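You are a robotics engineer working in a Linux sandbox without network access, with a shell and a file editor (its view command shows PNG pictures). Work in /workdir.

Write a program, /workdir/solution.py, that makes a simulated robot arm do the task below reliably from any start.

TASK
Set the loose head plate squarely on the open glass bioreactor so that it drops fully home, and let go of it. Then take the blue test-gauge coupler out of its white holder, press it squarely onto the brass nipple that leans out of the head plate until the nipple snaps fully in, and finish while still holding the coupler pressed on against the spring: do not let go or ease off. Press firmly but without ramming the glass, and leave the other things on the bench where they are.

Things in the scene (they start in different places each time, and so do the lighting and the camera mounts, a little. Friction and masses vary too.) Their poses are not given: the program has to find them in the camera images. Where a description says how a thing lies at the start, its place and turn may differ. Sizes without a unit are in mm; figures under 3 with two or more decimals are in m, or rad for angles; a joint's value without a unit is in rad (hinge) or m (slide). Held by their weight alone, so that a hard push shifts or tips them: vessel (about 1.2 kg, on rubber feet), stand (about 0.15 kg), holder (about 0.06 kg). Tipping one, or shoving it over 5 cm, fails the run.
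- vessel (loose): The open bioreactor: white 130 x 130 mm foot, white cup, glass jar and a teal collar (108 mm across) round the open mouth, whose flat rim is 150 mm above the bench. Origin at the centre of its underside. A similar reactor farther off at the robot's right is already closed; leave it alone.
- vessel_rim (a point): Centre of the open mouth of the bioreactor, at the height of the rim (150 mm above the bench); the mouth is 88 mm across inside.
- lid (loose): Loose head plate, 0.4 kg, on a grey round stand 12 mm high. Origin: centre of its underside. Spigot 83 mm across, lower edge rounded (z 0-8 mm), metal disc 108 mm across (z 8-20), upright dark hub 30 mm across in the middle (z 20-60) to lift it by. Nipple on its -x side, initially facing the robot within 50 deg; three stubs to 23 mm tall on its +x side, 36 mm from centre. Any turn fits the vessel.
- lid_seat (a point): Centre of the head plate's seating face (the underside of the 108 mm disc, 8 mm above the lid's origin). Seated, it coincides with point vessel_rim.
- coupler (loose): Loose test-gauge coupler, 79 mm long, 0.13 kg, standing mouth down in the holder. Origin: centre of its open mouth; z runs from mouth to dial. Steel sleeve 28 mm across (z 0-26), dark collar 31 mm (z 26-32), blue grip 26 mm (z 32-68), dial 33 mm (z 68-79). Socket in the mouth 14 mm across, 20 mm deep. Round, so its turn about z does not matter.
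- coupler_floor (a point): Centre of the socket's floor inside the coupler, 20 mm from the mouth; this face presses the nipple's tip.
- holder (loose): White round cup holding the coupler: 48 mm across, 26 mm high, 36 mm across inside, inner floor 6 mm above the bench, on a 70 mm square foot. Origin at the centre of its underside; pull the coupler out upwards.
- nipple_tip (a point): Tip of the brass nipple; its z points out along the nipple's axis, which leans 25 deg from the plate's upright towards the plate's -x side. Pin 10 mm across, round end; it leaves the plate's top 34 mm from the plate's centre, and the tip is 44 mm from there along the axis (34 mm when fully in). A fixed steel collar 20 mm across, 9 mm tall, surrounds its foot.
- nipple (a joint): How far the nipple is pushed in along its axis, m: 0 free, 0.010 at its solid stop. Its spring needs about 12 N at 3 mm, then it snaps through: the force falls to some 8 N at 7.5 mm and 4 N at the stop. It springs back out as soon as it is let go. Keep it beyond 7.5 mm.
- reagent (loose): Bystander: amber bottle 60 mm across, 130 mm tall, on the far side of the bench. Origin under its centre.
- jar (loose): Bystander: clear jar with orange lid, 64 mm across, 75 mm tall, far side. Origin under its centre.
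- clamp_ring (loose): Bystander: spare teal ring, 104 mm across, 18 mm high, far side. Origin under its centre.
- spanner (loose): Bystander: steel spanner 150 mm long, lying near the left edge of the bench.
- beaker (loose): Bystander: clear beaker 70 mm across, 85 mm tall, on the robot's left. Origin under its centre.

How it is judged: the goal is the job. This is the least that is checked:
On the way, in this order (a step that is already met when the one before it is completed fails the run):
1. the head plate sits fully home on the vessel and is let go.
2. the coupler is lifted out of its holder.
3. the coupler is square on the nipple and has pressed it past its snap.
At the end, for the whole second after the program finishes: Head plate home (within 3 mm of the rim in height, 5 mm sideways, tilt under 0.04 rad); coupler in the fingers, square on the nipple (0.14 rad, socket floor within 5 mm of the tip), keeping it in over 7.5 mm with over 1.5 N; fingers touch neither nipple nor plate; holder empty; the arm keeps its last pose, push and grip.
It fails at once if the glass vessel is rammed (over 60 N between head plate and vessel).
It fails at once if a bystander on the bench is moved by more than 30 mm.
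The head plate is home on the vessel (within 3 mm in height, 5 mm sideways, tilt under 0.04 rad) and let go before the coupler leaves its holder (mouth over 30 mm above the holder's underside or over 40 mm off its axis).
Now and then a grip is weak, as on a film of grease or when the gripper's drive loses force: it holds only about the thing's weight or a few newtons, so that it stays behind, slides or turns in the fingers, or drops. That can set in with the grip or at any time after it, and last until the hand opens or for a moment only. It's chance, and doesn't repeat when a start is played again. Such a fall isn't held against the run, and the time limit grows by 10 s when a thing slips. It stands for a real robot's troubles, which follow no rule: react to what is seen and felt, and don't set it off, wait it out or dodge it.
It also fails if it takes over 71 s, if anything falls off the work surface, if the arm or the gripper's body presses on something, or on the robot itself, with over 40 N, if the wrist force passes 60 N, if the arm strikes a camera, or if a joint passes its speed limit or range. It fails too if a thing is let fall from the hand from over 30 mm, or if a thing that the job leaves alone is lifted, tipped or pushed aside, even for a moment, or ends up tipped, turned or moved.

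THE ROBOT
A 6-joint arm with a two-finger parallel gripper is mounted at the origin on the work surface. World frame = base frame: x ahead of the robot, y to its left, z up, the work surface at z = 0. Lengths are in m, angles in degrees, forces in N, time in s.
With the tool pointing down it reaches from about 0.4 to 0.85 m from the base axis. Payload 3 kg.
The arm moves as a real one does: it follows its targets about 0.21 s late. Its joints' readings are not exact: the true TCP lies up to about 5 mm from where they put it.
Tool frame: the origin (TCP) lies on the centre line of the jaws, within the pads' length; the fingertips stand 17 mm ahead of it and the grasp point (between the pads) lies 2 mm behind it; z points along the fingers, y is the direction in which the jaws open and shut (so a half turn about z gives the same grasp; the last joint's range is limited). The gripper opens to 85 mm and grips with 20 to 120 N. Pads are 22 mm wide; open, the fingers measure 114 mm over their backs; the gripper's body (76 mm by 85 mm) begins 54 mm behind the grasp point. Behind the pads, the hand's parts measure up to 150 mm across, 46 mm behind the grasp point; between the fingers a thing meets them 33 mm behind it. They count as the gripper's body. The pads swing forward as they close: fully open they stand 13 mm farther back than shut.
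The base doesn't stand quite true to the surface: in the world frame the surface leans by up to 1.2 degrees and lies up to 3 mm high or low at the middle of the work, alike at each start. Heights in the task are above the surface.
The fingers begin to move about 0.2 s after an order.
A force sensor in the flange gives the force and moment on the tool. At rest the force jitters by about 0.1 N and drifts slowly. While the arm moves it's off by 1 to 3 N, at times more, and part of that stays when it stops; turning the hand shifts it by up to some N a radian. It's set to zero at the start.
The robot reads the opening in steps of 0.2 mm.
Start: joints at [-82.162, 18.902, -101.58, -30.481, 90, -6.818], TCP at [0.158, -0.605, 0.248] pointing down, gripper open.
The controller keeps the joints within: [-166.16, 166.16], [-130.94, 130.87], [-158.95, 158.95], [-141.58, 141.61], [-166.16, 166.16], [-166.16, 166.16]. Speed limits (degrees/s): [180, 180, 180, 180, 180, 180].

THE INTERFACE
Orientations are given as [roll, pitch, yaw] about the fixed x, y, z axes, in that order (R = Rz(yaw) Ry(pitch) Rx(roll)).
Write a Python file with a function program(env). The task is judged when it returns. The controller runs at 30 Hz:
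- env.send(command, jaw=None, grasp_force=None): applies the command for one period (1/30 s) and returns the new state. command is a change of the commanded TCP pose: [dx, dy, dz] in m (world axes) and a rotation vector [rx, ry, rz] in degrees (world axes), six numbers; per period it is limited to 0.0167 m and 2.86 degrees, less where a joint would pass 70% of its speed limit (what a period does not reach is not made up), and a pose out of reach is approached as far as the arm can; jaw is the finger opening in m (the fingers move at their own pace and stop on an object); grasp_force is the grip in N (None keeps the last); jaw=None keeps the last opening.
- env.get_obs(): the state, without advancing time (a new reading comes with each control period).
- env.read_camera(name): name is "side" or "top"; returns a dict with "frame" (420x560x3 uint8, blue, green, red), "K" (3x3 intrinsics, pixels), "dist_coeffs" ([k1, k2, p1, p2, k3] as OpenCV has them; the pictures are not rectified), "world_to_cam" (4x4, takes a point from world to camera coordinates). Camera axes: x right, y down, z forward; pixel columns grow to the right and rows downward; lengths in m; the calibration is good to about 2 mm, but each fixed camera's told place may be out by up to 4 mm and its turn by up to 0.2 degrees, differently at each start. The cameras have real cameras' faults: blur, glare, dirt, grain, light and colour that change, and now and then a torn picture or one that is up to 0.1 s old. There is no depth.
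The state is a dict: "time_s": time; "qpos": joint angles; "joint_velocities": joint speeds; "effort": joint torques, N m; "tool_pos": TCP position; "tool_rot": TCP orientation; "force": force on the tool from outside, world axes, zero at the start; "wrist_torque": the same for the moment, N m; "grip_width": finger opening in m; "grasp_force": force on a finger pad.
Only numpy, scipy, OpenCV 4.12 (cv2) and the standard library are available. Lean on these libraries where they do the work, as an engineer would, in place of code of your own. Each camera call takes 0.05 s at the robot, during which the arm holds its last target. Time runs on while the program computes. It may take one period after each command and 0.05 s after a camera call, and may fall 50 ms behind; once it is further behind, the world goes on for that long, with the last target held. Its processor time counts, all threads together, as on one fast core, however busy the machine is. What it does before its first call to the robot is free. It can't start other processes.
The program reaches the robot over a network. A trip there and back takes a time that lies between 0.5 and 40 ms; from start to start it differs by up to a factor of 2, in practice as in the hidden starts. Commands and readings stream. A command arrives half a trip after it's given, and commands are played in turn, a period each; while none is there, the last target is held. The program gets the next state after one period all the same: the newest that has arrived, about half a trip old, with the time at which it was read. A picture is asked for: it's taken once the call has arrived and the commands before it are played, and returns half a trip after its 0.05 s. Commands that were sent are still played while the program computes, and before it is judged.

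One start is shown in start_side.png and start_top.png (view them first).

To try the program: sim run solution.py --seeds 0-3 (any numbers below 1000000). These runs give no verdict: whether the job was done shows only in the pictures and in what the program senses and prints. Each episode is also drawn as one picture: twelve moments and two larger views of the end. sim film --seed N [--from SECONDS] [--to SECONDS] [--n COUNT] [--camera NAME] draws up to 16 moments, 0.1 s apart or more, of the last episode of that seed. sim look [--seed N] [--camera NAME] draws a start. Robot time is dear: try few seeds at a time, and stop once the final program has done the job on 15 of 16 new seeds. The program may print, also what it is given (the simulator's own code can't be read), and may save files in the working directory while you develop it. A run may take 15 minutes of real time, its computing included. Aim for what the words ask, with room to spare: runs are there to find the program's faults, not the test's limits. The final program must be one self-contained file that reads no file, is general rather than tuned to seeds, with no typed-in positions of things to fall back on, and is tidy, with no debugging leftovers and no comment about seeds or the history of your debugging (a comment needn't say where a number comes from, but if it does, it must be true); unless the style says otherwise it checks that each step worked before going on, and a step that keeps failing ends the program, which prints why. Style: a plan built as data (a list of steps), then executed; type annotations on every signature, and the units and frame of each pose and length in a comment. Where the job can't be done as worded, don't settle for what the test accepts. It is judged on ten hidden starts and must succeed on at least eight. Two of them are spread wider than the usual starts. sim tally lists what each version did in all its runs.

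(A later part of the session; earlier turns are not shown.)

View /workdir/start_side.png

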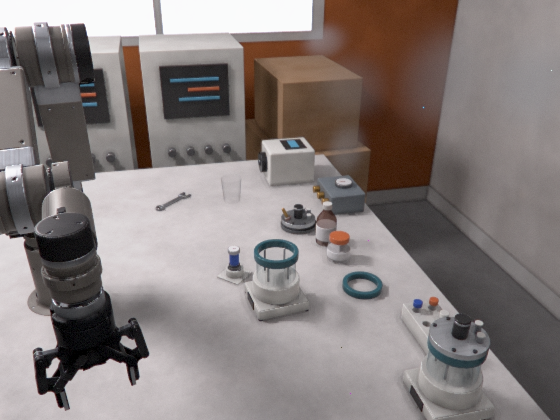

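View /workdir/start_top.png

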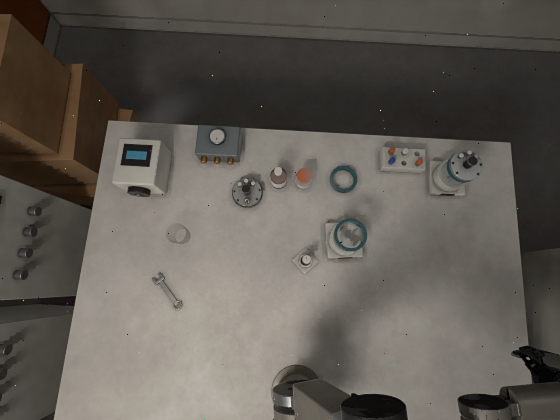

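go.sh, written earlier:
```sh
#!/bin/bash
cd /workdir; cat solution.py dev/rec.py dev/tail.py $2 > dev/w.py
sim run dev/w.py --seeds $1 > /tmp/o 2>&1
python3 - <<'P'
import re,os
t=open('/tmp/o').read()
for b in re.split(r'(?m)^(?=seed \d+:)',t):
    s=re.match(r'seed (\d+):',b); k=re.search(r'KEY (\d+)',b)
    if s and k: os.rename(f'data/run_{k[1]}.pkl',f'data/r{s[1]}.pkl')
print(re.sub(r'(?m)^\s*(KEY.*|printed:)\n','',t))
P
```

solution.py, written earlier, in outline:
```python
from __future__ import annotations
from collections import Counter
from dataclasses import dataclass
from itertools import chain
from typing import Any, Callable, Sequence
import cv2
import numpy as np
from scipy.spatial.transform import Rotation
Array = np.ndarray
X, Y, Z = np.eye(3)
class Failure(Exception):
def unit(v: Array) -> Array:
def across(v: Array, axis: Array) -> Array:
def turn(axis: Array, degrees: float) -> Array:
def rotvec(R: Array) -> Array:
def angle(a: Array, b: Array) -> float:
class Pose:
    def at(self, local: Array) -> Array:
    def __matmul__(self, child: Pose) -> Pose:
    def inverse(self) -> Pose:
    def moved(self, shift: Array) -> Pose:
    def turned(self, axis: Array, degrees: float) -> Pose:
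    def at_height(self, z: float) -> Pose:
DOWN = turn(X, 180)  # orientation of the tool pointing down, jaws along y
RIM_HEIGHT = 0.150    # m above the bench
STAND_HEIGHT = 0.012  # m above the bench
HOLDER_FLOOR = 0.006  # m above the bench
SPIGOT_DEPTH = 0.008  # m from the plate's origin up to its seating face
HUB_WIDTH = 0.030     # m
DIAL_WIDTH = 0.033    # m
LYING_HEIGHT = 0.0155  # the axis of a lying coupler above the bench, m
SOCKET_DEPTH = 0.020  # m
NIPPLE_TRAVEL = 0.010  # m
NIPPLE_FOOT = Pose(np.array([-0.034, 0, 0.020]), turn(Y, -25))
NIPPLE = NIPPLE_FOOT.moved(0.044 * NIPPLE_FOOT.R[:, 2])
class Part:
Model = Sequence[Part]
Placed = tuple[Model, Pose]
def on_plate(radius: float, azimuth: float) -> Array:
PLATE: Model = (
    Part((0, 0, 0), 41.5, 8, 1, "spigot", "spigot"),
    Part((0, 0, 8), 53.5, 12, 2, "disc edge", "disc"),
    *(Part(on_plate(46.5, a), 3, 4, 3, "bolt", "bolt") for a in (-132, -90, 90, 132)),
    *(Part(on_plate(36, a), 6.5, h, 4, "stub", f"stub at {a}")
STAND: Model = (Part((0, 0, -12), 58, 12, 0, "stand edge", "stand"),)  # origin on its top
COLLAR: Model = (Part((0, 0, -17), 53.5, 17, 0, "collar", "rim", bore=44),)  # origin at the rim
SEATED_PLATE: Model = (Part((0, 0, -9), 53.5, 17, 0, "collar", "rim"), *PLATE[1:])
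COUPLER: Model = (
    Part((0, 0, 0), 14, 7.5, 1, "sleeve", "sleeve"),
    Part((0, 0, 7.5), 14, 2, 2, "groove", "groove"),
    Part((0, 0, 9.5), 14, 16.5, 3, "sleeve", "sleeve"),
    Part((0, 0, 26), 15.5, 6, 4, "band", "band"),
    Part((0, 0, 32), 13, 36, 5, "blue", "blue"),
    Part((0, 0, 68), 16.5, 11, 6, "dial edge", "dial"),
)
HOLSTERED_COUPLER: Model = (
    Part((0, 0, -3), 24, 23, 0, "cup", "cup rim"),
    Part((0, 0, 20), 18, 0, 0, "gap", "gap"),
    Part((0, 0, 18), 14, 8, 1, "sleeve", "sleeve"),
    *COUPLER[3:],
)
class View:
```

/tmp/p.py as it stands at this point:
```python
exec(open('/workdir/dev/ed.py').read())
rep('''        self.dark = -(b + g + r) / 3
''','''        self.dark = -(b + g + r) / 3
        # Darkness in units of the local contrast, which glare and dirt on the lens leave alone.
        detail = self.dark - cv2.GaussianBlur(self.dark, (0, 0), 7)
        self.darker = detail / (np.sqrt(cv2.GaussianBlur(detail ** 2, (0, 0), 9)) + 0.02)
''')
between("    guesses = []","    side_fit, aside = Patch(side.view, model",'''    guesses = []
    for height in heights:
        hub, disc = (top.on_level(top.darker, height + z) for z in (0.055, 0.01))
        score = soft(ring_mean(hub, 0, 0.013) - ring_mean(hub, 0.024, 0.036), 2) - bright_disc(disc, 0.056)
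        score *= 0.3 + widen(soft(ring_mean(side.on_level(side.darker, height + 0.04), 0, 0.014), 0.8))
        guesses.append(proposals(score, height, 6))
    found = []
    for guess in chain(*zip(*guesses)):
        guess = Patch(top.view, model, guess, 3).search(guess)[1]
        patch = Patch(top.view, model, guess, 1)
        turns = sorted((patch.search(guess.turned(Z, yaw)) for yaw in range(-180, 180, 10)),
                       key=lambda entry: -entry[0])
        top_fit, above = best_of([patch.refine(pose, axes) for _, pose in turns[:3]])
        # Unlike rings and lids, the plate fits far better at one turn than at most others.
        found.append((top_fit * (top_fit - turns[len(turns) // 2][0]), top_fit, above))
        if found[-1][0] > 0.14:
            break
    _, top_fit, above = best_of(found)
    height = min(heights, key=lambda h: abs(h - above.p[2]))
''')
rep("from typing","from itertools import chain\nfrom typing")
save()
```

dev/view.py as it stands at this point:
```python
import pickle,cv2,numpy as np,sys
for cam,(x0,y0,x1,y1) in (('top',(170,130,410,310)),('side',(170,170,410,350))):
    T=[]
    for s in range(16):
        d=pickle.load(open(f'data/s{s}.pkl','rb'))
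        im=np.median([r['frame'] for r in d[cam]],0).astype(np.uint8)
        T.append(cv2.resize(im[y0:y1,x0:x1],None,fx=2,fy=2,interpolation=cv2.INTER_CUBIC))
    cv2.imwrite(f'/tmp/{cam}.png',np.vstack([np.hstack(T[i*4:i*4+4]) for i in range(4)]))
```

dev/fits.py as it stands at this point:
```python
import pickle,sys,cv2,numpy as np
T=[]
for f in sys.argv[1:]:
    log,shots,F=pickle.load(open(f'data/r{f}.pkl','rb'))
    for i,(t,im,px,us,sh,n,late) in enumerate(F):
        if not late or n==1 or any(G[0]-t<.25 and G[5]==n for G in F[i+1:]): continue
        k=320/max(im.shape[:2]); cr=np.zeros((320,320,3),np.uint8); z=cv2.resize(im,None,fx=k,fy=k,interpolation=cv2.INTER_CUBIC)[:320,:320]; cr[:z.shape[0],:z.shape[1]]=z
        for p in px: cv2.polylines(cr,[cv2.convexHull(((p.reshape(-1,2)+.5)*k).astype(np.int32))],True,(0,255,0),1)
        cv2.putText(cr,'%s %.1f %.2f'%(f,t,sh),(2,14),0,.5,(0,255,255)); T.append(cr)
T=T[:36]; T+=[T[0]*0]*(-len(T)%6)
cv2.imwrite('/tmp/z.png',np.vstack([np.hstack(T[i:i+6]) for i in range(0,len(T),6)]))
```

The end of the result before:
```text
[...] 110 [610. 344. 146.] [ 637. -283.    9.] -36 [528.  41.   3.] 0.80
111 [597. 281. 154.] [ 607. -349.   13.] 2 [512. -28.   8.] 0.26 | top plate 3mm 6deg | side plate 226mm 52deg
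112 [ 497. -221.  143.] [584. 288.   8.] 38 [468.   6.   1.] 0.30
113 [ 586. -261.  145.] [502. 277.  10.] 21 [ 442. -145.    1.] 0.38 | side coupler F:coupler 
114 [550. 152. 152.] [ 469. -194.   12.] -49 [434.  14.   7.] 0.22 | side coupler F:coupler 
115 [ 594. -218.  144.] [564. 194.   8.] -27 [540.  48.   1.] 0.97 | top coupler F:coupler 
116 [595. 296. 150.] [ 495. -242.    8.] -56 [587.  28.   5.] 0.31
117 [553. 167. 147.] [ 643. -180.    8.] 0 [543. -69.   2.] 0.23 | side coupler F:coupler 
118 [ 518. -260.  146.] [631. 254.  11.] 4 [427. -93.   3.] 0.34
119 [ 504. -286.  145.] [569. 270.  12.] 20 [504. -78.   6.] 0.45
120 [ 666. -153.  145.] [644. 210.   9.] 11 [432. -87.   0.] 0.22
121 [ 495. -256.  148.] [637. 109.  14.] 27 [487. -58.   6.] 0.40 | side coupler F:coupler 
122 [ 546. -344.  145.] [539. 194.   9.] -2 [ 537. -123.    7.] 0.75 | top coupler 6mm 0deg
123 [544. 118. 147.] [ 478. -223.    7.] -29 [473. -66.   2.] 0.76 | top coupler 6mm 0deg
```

```bash
cd /workdir; cat > /tmp/p.py <<'E'
exec(open('/workdir/dev/ed.py').read())
rep("proposals(score, height, 6))","proposals(score, height, 12))")
rep('''        guess = Patch(top.view, model, guess, 3).search(guess)[1]
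''','''        share, guess = Patch(top.view, model, guess, 3).search(guess)
        if found and share < GOOD_FIT:
            continue
''')
rep("found[-1][0] > 0.14","found[-1][0] > 0.11")
save()
E
python3 /tmp/p.py; cat > dev/t12.py <<'E'
import sys; sys.path.insert(0,'.')
import solution as S
from solution import *
import pickle,glob,re
np.set_printoptions(precision=0,suppress=True,linewidth=200)
bo=S.best_of
def spy(L):
    if len(L[0])==5: print(' '.join('%s %.2f/%.2f/%.2f'%(x[3].p[:2]*1e3,*x[:3]) for x in sorted(L,key=lambda x:-x[0])[:3]),len(L))
    return bo(L)
S.best_of=spy
for s in (103,2,5,13,14,17,113,114,117,121,115):
    d=pickle.load(open(f'data/s{s}.pkl','rb')); top,side=Cues(View(d['top'][:3])),Cues(View(d['side'][:3])); print(s,end=': '); tk=[find_rim(top,side)[0],find_plate(top,side,[.012],True)]
    try: r=find_coupler(top,side,tk)
    except Failure: 
        cv2.imwrite('/tmp/z.png',cv2.resize(np.hstack([d['top'][0]['frame'],d['side'][0]['frame']]),None,fx=1.7,fy=1.7,interpolation=cv2.INTER_CUBIC)); continue
    c=side.view.project(r.p+.04*Z); yy,xx=np.mgrid[:420,:560]; a=(.75*np.exp(-((xx-c[0])**2+(yy-c[1])**2)/2/30**2))[...,None]
    side=Cues(View([{**x,'frame':(x['frame']*(1-a)+a*200).clip(0,255).astype(np.uint8)} for x in d['side'][:3]]))
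    try: print('     ',end='');find_coupler(top,side,tk)
    except Failure: pass
E
OMP_NUM_THREADS=1 python3 dev/t12.py
```

View /tmp/z.png

```text
103: [724. 200.] 1.66/0.48/0.13 [503. 453.] 1.29/0.25/0.16 [693. 290.] 1.23/0.19/0.39 10
2: [511.   4.] 2.31/0.63/0.60 [522. -48.] 1.36/0.31/0.16 [649. 413.] 1.18/0.17/0.25 10
     [522. -48.] 1.18/0.31/0.15 [649. 413.] 1.17/0.17/0.25 [591.  60.] 1.17/0.24/0.24 10
5: [456.  49.] 1.80/0.61/0.18 [456.  49.] 1.75/0.61/0.18 [ 717. -457.] 1.22/0.34/0.06 10
     [ 717. -457.] 1.22/0.34/0.06 [ 434. -259.] 1.13/0.25/0.17 [ 745. -401.] 1.04/0.24/0.08 10
13: [503.   8.] 2.27/0.58/0.72 1
     [676.  -6.] 1.24/0.23/0.37 [ 605. -216.] 1.20/0.20/0.31 [527. -30.] 1.04/0.21/0.20 10
14: [415.  64.] 1.86/0.26/0.72 [422.  65.] 1.66/0.18/0.72 [421.  66.] 1.55/0.16/0.72 10
     [568. 220.] 1.18/0.26/0.23 [637. 196.] 1.13/0.17/0.25 [478. 193.] 1.08/0.31/0.13 10
17: [481.  52.] 2.05/0.56/0.60 [ 705. -441.] 1.18/0.30/0.07 [ 745. -399.] 1.14/0.24/0.07 3
     [ 705. -441.] 1.18/0.30/0.07 [697.  71.] 1.15/0.14/0.40 [ 745. -399.] 1.14/0.24/0.07 10
113: [ 444. -144.] 2.43/0.68/0.63 [ 558. -152.] 1.39/0.26/0.17 [ 463. -195.] 1.19/0.16/0.08 3
     [ 451. -172.] 1.39/0.10/0.55 [ 558. -152.] 1.34/0.26/0.16 [492. 464.] 1.18/0.31/0.11 10
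114: [435.  14.] 2.26/0.57/0.67 1
     [532. 436.] 1.36/0.35/0.14 [ 720. -462.] 1.17/0.35/0.05 [632. 394.] 1.09/0.10/0.30 10
117: [539. -67.] 2.57/0.69/0.76 [ 546. -112.] 1.57/0.16/0.51 2
     [497. 448.] 1.51/0.35/0.21 [ 546. -112.] 1.26/0.16/0.45 [569. 258.] 1.23/0.18/0.37 10
121: [487. -58.] 2.04/0.69/0.34 [487. -58.] 2.02/0.70/0.34 [514. 413.] 1.48/0.39/0.20 10
     [514. 413.] 1.48/0.39/0.20 [657. 465.] 1.22/0.13/0.46 [520. -96.] 1.14/0.16/0.38 10
115: [536.  49.] 2.41/0.66/0.54 [438. 466.] 1.19/0.30/0.19 [564.  -5.] 1.15/0.15/0.22 10
     [536.  49.] 2.19/0.66/0.52 [438. 466.] 1.19/0.30/0.19 [ 455. -240.] 1.04/0.24/0.04 10
```

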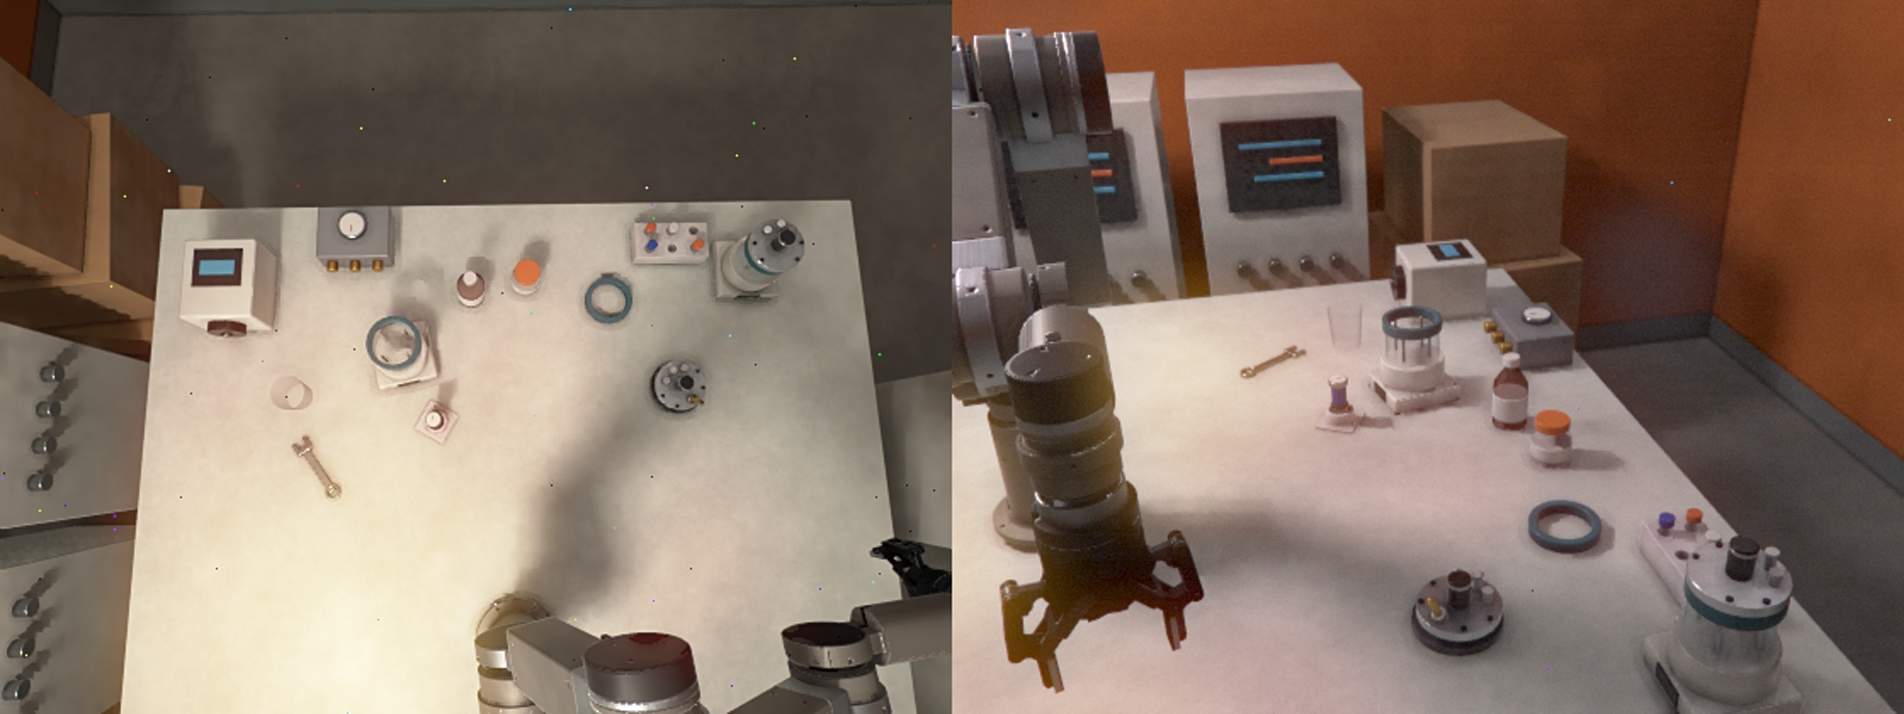

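```bash
cd /workdir; cat > dev/t13.py <<'E'
import sys; sys.path.insert(0,'.')
from solution import *
import pickle,glob,re,collections
np.set_printoptions(precision=2,suppress=True,linewidth=200)
TR={}; C=collections.defaultdict(list)
for s in sorted(int(re.search(r's(\d+)',f[4:])[1]) for f in glob.glob('data/s*.pkl')):
    if s==103: continue
    d=pickle.load(open(f'data/s{s}.pkl','rb')); top,side=Cues(View(d['top'][:3])),Cues(View(d['side'][:3])); tk=[find_rim(top,side)[0],find_plate(top,side,[.012],True)]
    tk.append(find_coupler(top,side,tk)); TR[s]=[(t.p,t.R) for t in tk]
    for n,v in (('top',top.view),('side',side.view)):
        for m,t in zip((COLLAR,(*STAND,*PLATE),HOLSTERED_COUPLER),tk):
            P=Patch(v,m,t,5); q=P.fit([t])[1]; mask,B=P.basis(P.coverage(q))
            col=np.linalg.solve(B.T@B+.3*np.eye(B.shape[1]),B.T@P.seen[mask])/np.median(P.picture,(0,1))
            for k,c in zip(list(P.tints)[1:],col): C[k,n].append(c)
for k in dict.fromkeys(k for k,_ in C): print(k,*[np.median(C[k,n],0) for n in ('top','side')])
TR[103]=[TR[0][0],TR[0][1],None]
pickle.dump(TR,open('data/truth.pkl','wb'))
E
OMP_NUM_THREADS=1 python3 dev/t13.py
```

```text
bore [0. 0. 0.] [0. 0. 0.]
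collar [-0.32 -0.33 -0.38] [-0.53 -0.55 -0.65]
rim [-0.36 -0.42 -0.6 ] [-0.34 -0.4  -0.58]
stand edge [-0.18 -0.17 -0.17] [-0.35 -0.36 -0.35]
stand [-0.5  -0.51 -0.5 ] [-0.47 -0.48 -0.45]
spigot [0. 0. 0.] [0. 0. 0.]
disc edge [-0.12 -0.12 -0.13] [-0.07 -0.08 -0.08]
disc [0.14 0.1  0.07] [-0.24 -0.25 -0.23]
bolt [-0.49 -0.5  -0.5 ] [-0.51 -0.52 -0.48]
stub [-0.09 -0.12 -0.13] [-0.35 -0.37 -0.35]
stub at -43 [0.45 0.43 0.41] [0.34 0.35 0.33]
stub at 0 [0.49 0.48 0.46] [0.18 0.17 0.16]
stub at 43 [0.44 0.43 0.41] [0.07 0.08 0.07]
hub [-0.11 -0.13 -0.14] [-0.5  -0.5  -0.47]
hub band [0.06 0.05 0.04] [-0.05 -0.08 -0.09]
hub top [-0.24 -0.25 -0.25] [-0.58 -0.59 -0.56]
ferrule [-0.09 -0.08 -0.03] [-0.39 -0.35 -0.27]
ferrule top [-0.02 -0.06 -0.07] [-0.21 -0.25 -0.21]
brass [-0.24 -0.11 -0.01] [-0.61 -0.44 -0.32]
cup [-0.15 -0.15 -0.14] [-0.17 -0.16 -0.15]
cup rim [0.07 0.07 0.06] [0.03 0.03 0.03]
gap [-0.4  -0.39 -0.38] [-0.5  -0.5  -0.45]
sleeve [0. 0. 0.] [-0.48 -0.48 -0.44]
band [-0.65 -0.65 -0.63] [-0.55 -0.54 -0.51]
blue [-0.01 -0.03 -0.04] [-0.38 -0.59 -0.62]
dial edge [-0.34 -0.36 -0.35] [-0.38 -0.4  -0.38]
dial [0.19 0.19 0.19] [0.06 0.04 0.04]
```

```bash
cd /workdir && wc solution.py && sed -n 1,560p solution.py
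```

```bash
cd /workdir && sed -n 560,1200p solution.py
```

```bash
cd /workdir && cat dev/t10.py dev/tail.py dev/go.sh dev/rec.py dev/ed.py; sim tally
```

```text
 1139  6895 56388 solution.py
"""Seat the head plate on the bioreactor, then hold the coupler pressed onto its nipple.

Things are found by fitting drawn models to the pictures. Each thing in the hand is
then measured against its target in one side picture, so that the errors of camera and
arm cancel, and the last millimetres are done by touch. The job is the list PLAN.

Units: m, degrees, N and s unless a comment says otherwise.
Frames: poses, points and directions are in the world frame unless a comment names the
tool frame or a thing's own frame.
"""
from __future__ import annotations

from collections import Counter
from dataclasses import dataclass
from itertools import chain
from typing import Any, Callable, Sequence

import cv2
import numpy as np
from scipy.spatial.transform import Rotation

cv2.setNumThreads(1)

Array = np.ndarray
X, Y, Z = np.eye(3)


class Failure(Exception):
    """A step did not work; the message says why."""


# ---------------------------------------------------------------- geometry

def unit(v: Array) -> Array:
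    return v / np.linalg.norm(v)


def across(v: Array, axis: Array) -> Array:
    """The part of v at right angles to a unit axis."""
    return v - (v @ axis) * axis


def turn(axis: Array, degrees: float) -> Array:
    return Rotation.from_rotvec(axis * degrees, degrees=True).as_matrix()


def rotvec(R: Array) -> Array:
    """Rotation vector of a rotation matrix, degrees."""
    return Rotation.from_matrix(R).as_rotvec(degrees=True)


def angle(a: Array, b: Array) -> float:
    """Angle between two unit vectors, degrees."""
    return float(np.degrees(np.arccos(np.clip(a @ b, -1, 1))))


@dataclass(frozen=True)
class Pose:
    p: Array  # origin in the parent frame, m
    R: Array  # axes in the parent frame, as columns

    def at(self, local: Array) -> Array:
        """Points of this frame in the parent frame, m."""
        return local @ self.R.T + self.p

    def __matmul__(self, child: Pose) -> Pose:
        return Pose(self.at(child.p), self.R @ child.R)

    def inverse(self) -> Pose:
        return Pose(-self.p @ self.R, self.R.T)

    def moved(self, shift: Array) -> Pose:
        return Pose(self.p + shift, self.R)

    def turned(self, axis: Array, degrees: float) -> Pose:
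        return Pose(self.p, turn(axis, degrees) @ self.R)

    def at_height(self, z: float) -> Pose:
        return self.moved((z - self.p[2]) * Z)


DOWN = turn(X, 180)  # orientation of the tool pointing down, jaws along y

# ---------------------------------------------------------------- the things

RIM_HEIGHT = 0.150    # m above the bench
STAND_HEIGHT = 0.012  # m above the bench
HOLDER_FLOOR = 0.006  # m above the bench
SPIGOT_DEPTH = 0.008  # m from the plate's origin up to its seating face
HUB_WIDTH = 0.030     # m
DIAL_WIDTH = 0.033    # m
LYING_HEIGHT = 0.0155  # the axis of a lying coupler above the bench, m
SOCKET_DEPTH = 0.020  # m
NIPPLE_TRAVEL = 0.010  # m
# The nipple's tip in the plate's frame, m; its z points out along the nipple.
NIPPLE_FOOT = Pose(np.array([-0.034, 0, 0.020]), turn(Y, -25))
NIPPLE = NIPPLE_FOOT.moved(0.044 * NIPPLE_FOOT.R[:, 2])


@dataclass(frozen=True)
class Part:
    """A cylinder of a model, in the thing's own frame, mm. Faces of one tint look alike."""
    foot: Sequence[float]
    radius: float
    length: float
    layer: int  # parts of a higher layer stand on those of a lower one
    wall: str   # tint of the side
    cap: str    # tint of the end
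    axis: Sequence[float] = (0, 0, 1)
    bore: float = 0.0  # inner radius of a ring


Model = Sequence[Part]
Placed = tuple[Model, Pose]


def on_plate(radius: float, azimuth: float) -> Array:
    """A point on the plate's top, plate frame, mm."""
    return turn(Z, azimuth) @ np.array([radius, 0, 20])


PLATE: Model = (
    Part((0, 0, 0), 41.5, 8, 1, "spigot", "spigot"),
    Part((0, 0, 8), 53.5, 12, 2, "disc edge", "disc"),
    *(Part(on_plate(46.5, a), 3, 4, 3, "bolt", "bolt") for a in (-132, -90, 90, 132)),
    *(Part(on_plate(36, a), 6.5, h, 4, "stub", f"stub at {a}")
      for a, h in ((-43, 17), (0, 22), (43, 17))),
    Part((0, 0, 20), 15, 33, 4, "hub", "hub"),
    Part((0, 0, 53), 15, 3.5, 4, "hub band", "hub band"),
    Part((0, 0, 56.5), 15, 3.5, 4, "hub", "hub top"),
    Part(NIPPLE_FOOT.p * 1000, 10, 9, 4, "ferrule", "ferrule top", NIPPLE.R[:, 2]),
    Part(NIPPLE_FOOT.at(0.009 * Z) * 1000, 5, 33, 5, "brass", "brass", NIPPLE.R[:, 2]),
)
STAND: Model = (Part((0, 0, -12), 58, 12, 0, "stand edge", "stand"),)  # origin on its top
COLLAR: Model = (Part((0, 0, -17), 53.5, 17, 0, "collar", "rim", bore=44),)  # origin at the rim
SEATED_PLATE: Model = (Part((0, 0, -9), 53.5, 17, 0, "collar", "rim"), *PLATE[1:])
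COUPLER: Model = (
    Part((0, 0, 0), 14, 7.5, 1, "sleeve", "sleeve"),
    Part((0, 0, 7.5), 14, 2, 2, "groove", "groove"),
    Part((0, 0, 9.5), 14, 16.5, 3, "sleeve", "sleeve"),
    Part((0, 0, 26), 15.5, 6, 4, "band", "band"),
    Part((0, 0, 32), 13, 36, 5, "blue", "blue"),
    Part((0, 0, 68), 16.5, 11, 6, "dial edge", "dial"),
)
HOLSTERED_COUPLER: Model = (
    Part((0, 0, -3), 24, 23, 0, "cup", "cup rim"),
    Part((0, 0, 20), 18, 0, 0, "gap", "gap"),
    Part((0, 0, 18), 14, 8, 1, "sleeve", "sleeve"),
    *COUPLER[3:],
)

# ---------------------------------------------------------------- fitting models to pictures


class View:
    """One camera's calibration and the median of a few of its pictures."""

    def __init__(self, shots: Sequence[dict[str, Any]]) -> None:
        self.K = np.array(shots[0]["K"], float)
        self.k1, self.k2, _, _, self.k3 = np.ravel(shots[0]["dist_coeffs"])
        to_camera = np.array(shots[0]["world_to_cam"], float)
        self.to_camera = Pose(to_camera[:3, 3], to_camera[:3, :3])
        self.eye = self.to_camera.inverse().p  # the camera's place, m
        frames = [s["frame"] for s in shots]
        gains = np.array([f[::4, ::4].mean() for f in frames])
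        a, b, c = (f * np.float32(np.median(gains) / g) for f, g in zip(frames, gains))
        self.image = np.maximum(np.minimum(a, b), np.minimum(np.maximum(a, b), c))

    def project(self, points: Array) -> Array:
        """Pixels of an array of points of any shape."""
        c = self.to_camera.at(points)
        n = c[..., :2] / c[..., 2:]
        r2 = n[..., :1] ** 2 + n[..., 1:] ** 2
        n = n * (1 + r2 * (self.k1 + r2 * (self.k2 + r2 * self.k3)))
        return n * np.diag(self.K)[:2] + self.K[:2, 2]

    def pixel_steps(self, point: Array) -> Array:
        """Two shifts, m, that move a point one pixel right and one pixel down."""
        return self.to_camera.R[:2] * self.to_camera.at(point)[2] / self.K[0, 0]


def onto_plane(seen: Pose, eye: Array, point: Array, normal: Array) -> Pose:
    """Slide a pose along its line of sight from a camera until it lies in a known plane."""
    ray = seen.p - eye
    return seen.moved(ray * ((point - seen.p) @ normal) / (ray @ normal))


class Patch:
    """The part of a picture round a thing, against which poses of its model are tried.

    The colours of the faces are solved for and only fine detail is compared, so the
    light does not matter. `under` and `over` are other things, drawn where they are;
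    `hidden` are points whose outline in the picture is ignored; `empty` is an earlier
    view without the thing, which takes the clutter behind it out of the comparison.
    """
    FINE = 4  # samples per pixel and direction
    CIRCLE = np.array([turn(Z, a)[:2, 0] for a in np.arange(0, 360, 12)])

    def __init__(self, view: View, model: Model, near: Pose, reach: int = 6,
                 under: Placed | None = None, over: Placed | None = None,
                 hidden: Array | None = None, empty: View | None = None) -> None:
        self.view, self.model, self.reach = view, model, reach  # reach: pixels searched
        self.circles = self.circles_of(model)
        parts = [*model, *(part for other in (under, over) if other for part in other[0])]
        names = dict.fromkeys(n for part in parts for n in (part.wall, part.cap))
        self.tints = {name: i for i, name in enumerate(["background", "bore", *names])}

        outline = view.project(near.at(self.circles)).reshape(-1, 2)
        self.corner = np.floor(outline.min(0)).astype(int) - reach - 5
        self.width, self.height = np.ceil(outline.max(0)).astype(int) + reach + 5 - self.corner
        size = np.array([self.width, self.height])
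        window = size.tolist(), (self.corner + (size - 1) / 2).tolist()
        self.picture = picture = cv2.getRectSubPix(view.image, *window)

        usable = np.ones((self.height, self.width), np.uint8)
        if hidden is not None:
            hull = cv2.convexHull(np.rint(view.project(hidden) - self.corner).astype(np.int32))
            cv2.fillConvexPoly(usable, hull, 0)
        self.usable = usable[..., None].astype(np.float32)
        self.support = cv2.GaussianBlur(self.usable, (0, 0), 2)[..., None] + 1e-4
        self.behind = np.zeros_like(picture)
        if empty is not None:
            behind = cv2.getRectSubPix(empty.image, *window)
            self.behind = behind * np.median(((picture + 1) / (behind + 1))[usable > 0], axis=0)
        self.seen = self.detail(picture - self.behind, 0.5)

        rows, columns = np.mgrid[:self.height * self.FINE, :self.width * self.FINE] // self.FINE
        self.bins = (rows * self.width + columns) * len(self.tints)
        self.under, self.over = np.zeros((2, *rows.shape), np.uint8)
        for canvas, other in ((self.under, under), (self.over, over)):
            if other:
                self.draw(canvas, other[0], self.circles_of(other[0]), other[1])

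    def circles_of(self, model: Model) -> Array:
        """Per part: outer foot, outer head, inner foot and inner head circle; own frame, m."""
        return np.array([[part.foot + h * np.array(part.axis)
                          + r * self.CIRCLE @ np.array([np.cross(Y, part.axis), Y])
                          for r in (part.radius, part.bore) for h in (0, part.length)]
                         for part in model]) / 1000

    def draw(self, canvas: Array, model: Model, circles: Array, pose: Pose) -> None:
        """Paint the tint numbers of a model's faces, from back to front."""
        pixels = (self.view.project(pose.at(circles)) - self.corner + 0.5) * self.FINE - 0.5
        pixels = np.rint(pixels * 16).astype(np.int32)
        eye = pose.inverse().at(self.view.eye)
        above = bool(eye[2] > 0)
        order = sorted(zip(model, pixels), key=lambda e: (e[0].layer * (1 if above else -1),
                                                          eye[:2] @ e[0].foot[:2]))
        for part, rings in order:
            cv2.fillConvexPoly(canvas, cv2.convexHull(rings[:2].reshape(-1, 2)),
                               self.tints[part.wall], shift=4)
            cv2.fillConvexPoly(canvas, rings[int(above)], self.tints[part.cap], shift=4)
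            if part.bore:
                foot, head = (cv2.fillConvexPoly(np.zeros_like(canvas), ring, 1, shift=4) > 0
                              for ring in rings[2:])
                canvas[head] = self.tints["bore"]
                canvas[head & foot] = self.tints["background"]

    def coverage(self, pose: Pose) -> Array:
        """The share of each pixel that each tint covers."""
        canvas = self.under.copy()
        self.draw(canvas, self.model, self.circles, pose)
        cv2.copyTo(self.over, self.over, canvas)
        shape = (self.height, self.width, len(self.tints))
        counts = np.bincount((self.bins + canvas).ravel(), minlength=int(np.prod(shape)))
        return counts.reshape(shape)[..., 1:].astype(np.float32) / self.FINE ** 2

    def detail(self, image: Array, blur: float = 0.8) -> Array:
        """Band-pass filter over the usable pixels."""
        image = cv2.GaussianBlur(image, (0, 0), blur) * self.usable
        return (image - cv2.GaussianBlur(image, (0, 0), 2) / self.support) * self.usable

    def basis(self, coverage: Array) -> tuple[Array, Array]:
        """Mask of the pixels on and round the thing, and each tint's pattern in them."""
        mask = cv2.dilate(coverage.max(2), np.ones((5, 5))) * self.usable[..., 0] > 0
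        return mask, self.detail(coverage)[mask]

    def covered(self, coverage: Array) -> Array:
        """What the thing hides of the empty scene."""
        return coverage.sum(2, keepdims=True) * self.behind

    def search(self, start: Pose) -> tuple[float, Pose]:
        """The best whole-pixel shift of a pose, and the share of the detail it explains."""
        mask, basis = self.basis(self.coverage(start))
        gram = basis.T @ basis + 0.05 * np.eye(basis.shape[1], dtype=np.float32)
        orthonormal = np.linalg.inv(np.linalg.cholesky(gram)) @ basis.T
        shifts = np.mgrid[-self.reach:self.reach + 1, -self.reach:self.reach + 1].reshape(2, -1)
        index = np.flatnonzero(mask)[:, None] + shifts[1] * self.width + shifts[0]
        seen = self.seen.reshape(-1, 3).take(index, axis=0, mode="clip").reshape(len(index), -1)
        explained = ((orthonormal @ seen) ** 2).sum(0).reshape(-1, 3).sum(1)
        share = explained / ((seen ** 2).sum(0).reshape(-1, 3).sum(1) + 1)
        best = shifts[:, share.argmax()]
        return float(share.max()), start.moved(best @ self.view.pixel_steps(start.p))

    def search_silhouette(self, start: Pose, reach: int) -> tuple[float, Pose]:
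        """The whole-pixel shift that best covers what has changed, and the blue with blue."""
        changed = soft(np.linalg.norm(self.picture - self.behind, axis=2) - 6, 15) - 0.5
        b, g, r = cv2.split(np.log(self.picture + 8))
        blue = b - np.maximum(g, r)
        blue = soft(blue - np.median(blue), 0.3) - 0.25
        coverage = self.coverage(start)
        template = np.dstack([coverage.sum(2), 2 * coverage[..., self.tints["blue"] - 1]])
        cues = np.dstack([changed, blue]) * self.usable
        scores = cv2.matchTemplate(np.pad(cues, ((reach,), (reach,), (0,))), template, cv2.TM_CCORR)
        _, score, _, place = cv2.minMaxLoc(scores)
        return score, start.moved((np.array(place) - reach) @ self.view.pixel_steps(start.p))

    def refine(self, pose: Pose, axes: Sequence[Array] = ()) -> tuple[float, Pose]:
        """Robust Gauss-Newton fit: shifts in the picture's plane and turns about `axes`."""
        steps = self.view.pixel_steps(pose.p) / 2

        def nudged(amounts: Array) -> Pose:
            """The pose shifted by half pixels and turned by steps of 2 degrees."""
            result = pose.moved(amounts[:2] @ steps)
            for axis, amount in zip(axes, amounts[2:]):
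                result = result.turned(axis, 2 * amount)
            return result

        for _ in range(8):
            coverage = self.coverage(pose)
            mask, basis = self.basis(coverage)
            seen = (self.seen + self.detail(self.covered(coverage)))[mask]
            weights = np.ones((len(seen), 1), np.float32)
            for _ in range(2):
                weighted = (basis * weights).T
                solver = np.linalg.inv(weighted @ basis + 0.02 * np.eye(len(weighted))) @ weighted
                colours = (solver @ seen).astype(np.float32)
                misfit = seen - basis @ colours
                error = (misfit ** 2).sum(1, keepdims=True)
                weights = 1 / (1 + error / (8 * np.median(error) + 1))
            columns = []
            for probe in np.eye(2 + len(axes)):
                change = self.coverage(nudged(probe)) - self.coverage(nudged(-probe))
                slope = self.detail(change @ colours - self.covered(change))[mask] / 2
                columns.append(((slope - basis @ (solver @ slope)) * weights ** 0.5).ravel())
            step = np.linalg.lstsq(np.transpose(columns), (misfit * weights ** 0.5).ravel())[0]
            pose = nudged(np.clip(step, -3, 3))
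            if np.abs(step).max() < 0.08:
                break
        return float(1 - error.sum() / ((self.seen[mask] ** 2).sum() + 1)), pose

    def fit(self, starts: Sequence[Pose], axes: Sequence[Array] = ()) -> tuple[float, Pose]:
        """The share of the detail explained, and the pose, from the best of some guesses."""
        return self.refine(best_of([self.search(start) for start in starts])[1], axes)


def best_of(scored: Sequence[tuple]) -> tuple:
    return max(scored, key=lambda entry: entry[0])


GOOD_FIT = 0.3  # least share of a patch's detail that a model must explain


def triangulate(sightings: Sequence[tuple[View, Pose]], height: float, trust: float) -> Array:
    """The point, m, nearest to the lines of sight and, weighted by trust, to a height."""
    normal, target = trust * np.outer(Z, Z), trust * height * Z
    for view, seen in sightings:
        ray = unit(seen.p - view.eye)
        sideways = np.eye(3) - np.outer(ray, ray)
        normal, target = normal + sideways, target + sideways @ seen.p
    return np.linalg.solve(normal, target)


# ---------------------------------------------------------------- finding things on the bench

CELL = 0.004  # m
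# The part of the bench that is searched: x and y of each cell, m.
GRID = np.stack(np.meshgrid(np.arange(0.28, 0.84, CELL), np.arange(-0.48, 0.48, CELL),
                            indexing="ij"), -1)


class Cues:
    """Teal, blue and dark against the surroundings in one view, for proposing places."""

    def __init__(self, view: View) -> None:
        self.view = view
        small = cv2.resize(view.image, None, fx=0.25, fy=0.25, interpolation=cv2.INTER_AREA)
        around = cv2.resize(cv2.medianBlur(cv2.convertScaleAbs(small), 21), view.image.shape[1::-1])
        b, g, r = cv2.split(np.log((view.image + 8) / (around + np.float32(8))))
        self.teal = soft(np.minimum(g, b) - r, 0.15)
        self.blue = b - np.maximum(g, r)
        self.dark = -(b + g + r) / 3
        # Darkness in units of the local contrast, which glare and dirt on the lens leave alone.
        detail = self.dark - cv2.GaussianBlur(self.dark, (0, 0), 7)
        self.darker = detail / (np.sqrt(cv2.GaussianBlur(detail ** 2, (0, 0), 9)) + 0.02)

    def on_level(self, cue: Array, height: float) -> Array:
        """A cue as it lies on the grid at a height, m."""
        points = np.dstack([GRID, np.full(GRID.shape[:2], height)])
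        return cv2.remap(cue, self.view.project(points).astype(np.float32), None,
                         cv2.INTER_LINEAR, borderMode=cv2.BORDER_REPLICATE)


def soft(values: Array, scale: float) -> Array:
    return np.tanh(np.maximum(values, 0) / scale)


def ring_mean(level: Array, inner: float, outer: float) -> Array:
    """Mean over a ring round each cell; radii in m."""
    n = int(outer / CELL) + 1
    radius = np.hypot(*np.mgrid[-n:n + 1, -n:n + 1]) * CELL
    kernel = (radius >= inner) & (radius <= outer)
    return cv2.filter2D(level, -1, kernel / kernel.sum())


def bright_disc(dark: Array, radius: float) -> Array:
    """How evenly it gets darker outwards at a radius, m, round each cell: -1 to 1."""
    slopes = [cv2.Sobel(dark, -1, 0, 1), cv2.Sobel(dark, -1, 1, 0)]
    strength = np.hypot(*slopes) + 0.05
    n = int(radius / CELL) + 2
    offsets = np.mgrid[-n:n + 1, -n:n + 1] * CELL
    distance = np.hypot(*offsets) + 1e-9
    ring = np.maximum(1 - np.abs(distance - radius) / CELL, 0)
    return sum(cv2.filter2D(slope / strength, -1, ring * offset / distance / ring.sum())
               for slope, offset in zip(slopes, offsets))


def widen(score: Array) -> Array:
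    """Spread a score by as much as the two cameras may disagree."""
    return cv2.GaussianBlur(cv2.dilate(score, np.ones((5, 5))), (0, 0), 1)


def proposals(score: Array, height: float, count: int) -> list[Pose]:
    """Upright poses at a height, m, on the highest peaks of a score over the grid."""
    peaks = score == cv2.dilate(score, np.ones((7, 7)))
    places = GRID[peaks][np.argsort(-score[peaks])[:count]]
    return [Pose(np.append(place, height), np.eye(3)) for place in places]


def find_rim(top: Cues, side: Cues) -> tuple[Pose, Pose]:
    """The vessel's rim from both cameras, and as the side camera alone sees it."""
    teal = top.on_level(top.teal, RIM_HEIGHT)
    dark = top.on_level(top.dark, RIM_HEIGHT)
    score = (ring_mean(teal, 0.045, 0.053) - ring_mean(teal, 0, 0.034)
             + (bright_disc(dark, 0.044) - bright_disc(dark, 0.054)) / 2)
    score *= 0.3 + widen(ring_mean(side.on_level(side.teal, RIM_HEIGHT - 0.005), 0.045, 0.053))
    found = []
    for guess in proposals(score, RIM_HEIGHT, 5):
        top_fit, above = Patch(top.view, COLLAR, guess, 3).fit([guess])
        side_fit, aside = Patch(side.view, COLLAR, above, 8).fit([above])
        found.append((min(top_fit, side_fit), above, aside))
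        if min(top_fit, side_fit) > 0.5:
            break
    worse_fit, above, aside = best_of(found)
    if worse_fit > GOOD_FIT:
        return Pose(triangulate([(top.view, above), (side.view, aside)], RIM_HEIGHT, 0.4), np.eye(3)), aside
    raise Failure("the open vessel is not to be seen")


def find_plate(top: Cues, side: Cues, heights: Sequence[float], on_stand: bool) -> Pose:
    """The plate, its origin near one of the heights, m. Off its stand it may lie tilted."""
    model, axes = ((*STAND, *PLATE), [Z]) if on_stand else (PLATE, [Z, X, Y])
    guesses = []
    for height in heights:
        hub, disc = (top.on_level(top.darker, height + z) for z in (0.055, 0.01))
        score = soft(ring_mean(hub, 0, 0.013) - ring_mean(hub, 0.024, 0.036), 2) - bright_disc(disc, 0.056)
        score *= 0.3 + widen(soft(ring_mean(side.on_level(side.darker, height + 0.04), 0, 0.014), 0.8))
        guesses.append(proposals(score, height, 12))
    found = []
    for guess in chain(*zip(*guesses)):
        share, guess = Patch(top.view, model, guess, 3).search(guess)
        if found and share < GOOD_FIT:
            continue
        patch = Patch(top.view, model, guess, 1)
        turns = sorted((patch.search(guess.turned(Z, yaw)) for yaw in range(-180, 180, 10)),
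                       key=lambda entry: -entry[0])
        top_fit, above = best_of([patch.refine(pose, axes) for _, pose in turns[:3]])
        # Unlike rings and lids, the plate fits far better at one turn than at most others.
        found.append((top_fit * (top_fit - turns[len(turns) // 2][0]), top_fit, above))
        if found[-1][0] > 0.11:
            break
    _, top_fit, above = best_of(found)
    height = min(heights, key=lambda h: abs(h - above.p[2]))
    side_fit, aside = Patch(side.view, model, above, 8).fit([above], axes)
    if top_fit < GOOD_FIT:
        raise Failure("the head plate is not to be seen right side up")
    if side_fit < GOOD_FIT:
        return above
    centre = triangulate([(top.view, above), (side.view, aside)], height, 0.4 if on_stand else 0.02)
    return Pose(centre, above.R if on_stand else aside.R)


def find_coupler(top: Cues, side: Cues, taken: Sequence[Pose]) -> Pose:
    """The coupler in its holder, away from the places taken. The side view may be blocked."""
    dark = top.on_level(top.dark, HOLDER_FLOOR + 0.079)
    plain_around = 1 - soft(ring_mean(np.abs(dark), 0.022, 0.04) - 0.1, 0.3)
    blue = ring_mean(side.on_level(side.blue, HOLDER_FLOOR + 0.05), 0, 0.012)
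    score = bright_disc(dark, DIAL_WIDTH / 2) * plain_around + 0.4 * widen(soft(blue, 0.15))
    score[np.linalg.norm(GRID, axis=2) > 0.84] = 0
    for thing in taken:
        score[np.linalg.norm(GRID - thing.p[:2], axis=2) < 0.09] = 0
    found = []
    for guess in proposals(score, HOLDER_FLOOR, 10):
        top_fit, above = Patch(top.view, HOLSTERED_COUPLER, guess, 3).fit([guess])
        side_fit, aside = Patch(side.view, HOLSTERED_COUPLER, above, 5).fit([above])
        cue = score[tuple(np.rint((guess.p[:2] - GRID[0, 0]) / CELL).astype(int))]
        found.append((1.5 * top_fit + side_fit + cue, top_fit, side_fit, above, aside))
        if top_fit > 0.45 and side_fit > 0.6:
            break
    _, top_fit, side_fit, above, aside = best_of(found)
    if top_fit < 0.55 and side_fit < 0.55:
        raise Failure("the coupler is not to be seen in its holder")
    sightings = [(top.view, above)] + [(side.view, aside)] * (side_fit > 0.5)
    return Pose(triangulate(sightings, HOLDER_FLOOR, 0.4), np.eye(3))


def find_lying_coupler(top: Cues, side: Cues) -> Pose | None:
    """A coupler that lies on the bench, its x pointing up, or None if there is none."""
    above, aside = (soft(ring_mean(cues.on_level(cues.blue, LYING_HEIGHT), 0, 0.012), 0.2)
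                    for cues in (top, side))
    found = []
    for guess in proposals(above * (0.5 + widen(aside)), LYING_HEIGHT, 3):
        lying = [guess.turned(Z, yaw) @ Pose(BLUE_MIDDLE * X, turn(Y, -90)) for yaw in range(0, 360, 15)]
        searched = [Patch(top.view, COUPLER, pose, 3).search(pose) for pose in lying]
        for _, pose in sorted(searched, key=lambda entry: -entry[0])[:3]:
            top_fit, seen = Patch(top.view, COUPLER, pose, 3).refine(pose, [Z])
            side_fit, _ = Patch(side.view, COUPLER, seen, 5).fit([seen])
            found.append((top_fit + side_fit / 2, top_fit, seen))
    _, top_fit, seen = best_of(found)
    return onto_plane(seen, top.view.eye, LYING_HEIGHT * Z, Z) if top_fit > 0.55 else None


# ---------------------------------------------------------------- the arm

# The arm's links, m: shoulder height, sideways offset, upper arm, forearm, wrist, hand.
SHOULDER, OFFSET, UPPER_ARM, FOREARM, WRIST, HAND = 0.2755, 0.0742, 0.3619, 0.3148, 0.232, 0.2099
FLANGE_TO_TOOL = np.array([Z, -Y, X]).T
JOINT_RANGE = np.array([160, 125, 152, 135, 160, 160])  # degrees either way, inside the limits
SENSOR = -0.175 * Z  # the force sensor in the tool frame, m
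RATE = 30            # control periods per second
OPEN = 0.062         # jaw opening round hub and dial, m
BUMP = 30.0          # a force that stops a free move, N


def joints_for(tool: Pose) -> Array | None:
    """Joint angles for a tool pose, or None if the arm cannot take it with room to spare."""
    wrist = tool.at(-HAND * Z)
    q1 = np.degrees(np.arctan2(wrist[1], wrist[0])
                    - np.arcsin(min(OFFSET / np.hypot(*wrist[:2]), 1)))
    to_plane = turn(Z, -q1)
    pitch, q5, q6 = Rotation.from_matrix(to_plane @ tool.R @ FLANGE_TO_TOOL.T).as_euler("YZX", degrees=True)
    out, _, up = to_plane @ wrist - turn(Y, pitch) @ (WRIST * Z) - SHOULDER * Z  # joint 4, m
    span = np.hypot(out, up)
    if out < 0.12 or up + SHOULDER < 0.1 or not 0.14 < span < UPPER_ARM + FOREARM - 0.01:
        return None
    bend = np.arccos((span ** 2 - UPPER_ARM ** 2 - FOREARM ** 2) / (2 * UPPER_ARM * FOREARM))
    q2 = np.degrees(np.arctan2(out, up) - np.arcsin(FOREARM * np.sin(bend) / span))
    q3 = -np.degrees(bend)
    joints = np.array([q1, q2, q3, pitch - q2 + q3, q5 + 90, q6])
    return joints if np.all(np.abs(joints) < JOINT_RANGE + [0, 0, 4, 0, 0, 0]) else None


def orientation_for(q: Array) -> Array:
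    """The tool's orientation at given joint angles."""
    wrist = Rotation.from_euler("YZX", [q[1] - q[2] + q[3], q[4] - 90, q[5]], degrees=True)
    return turn(Z, q[0]) @ wrist.as_matrix() @ FLANGE_TO_TOOL


def eased(duration: float) -> Array:
    """Progress from 0 to 1, one value per period; its peak rate is pi/2 times the mean."""
```

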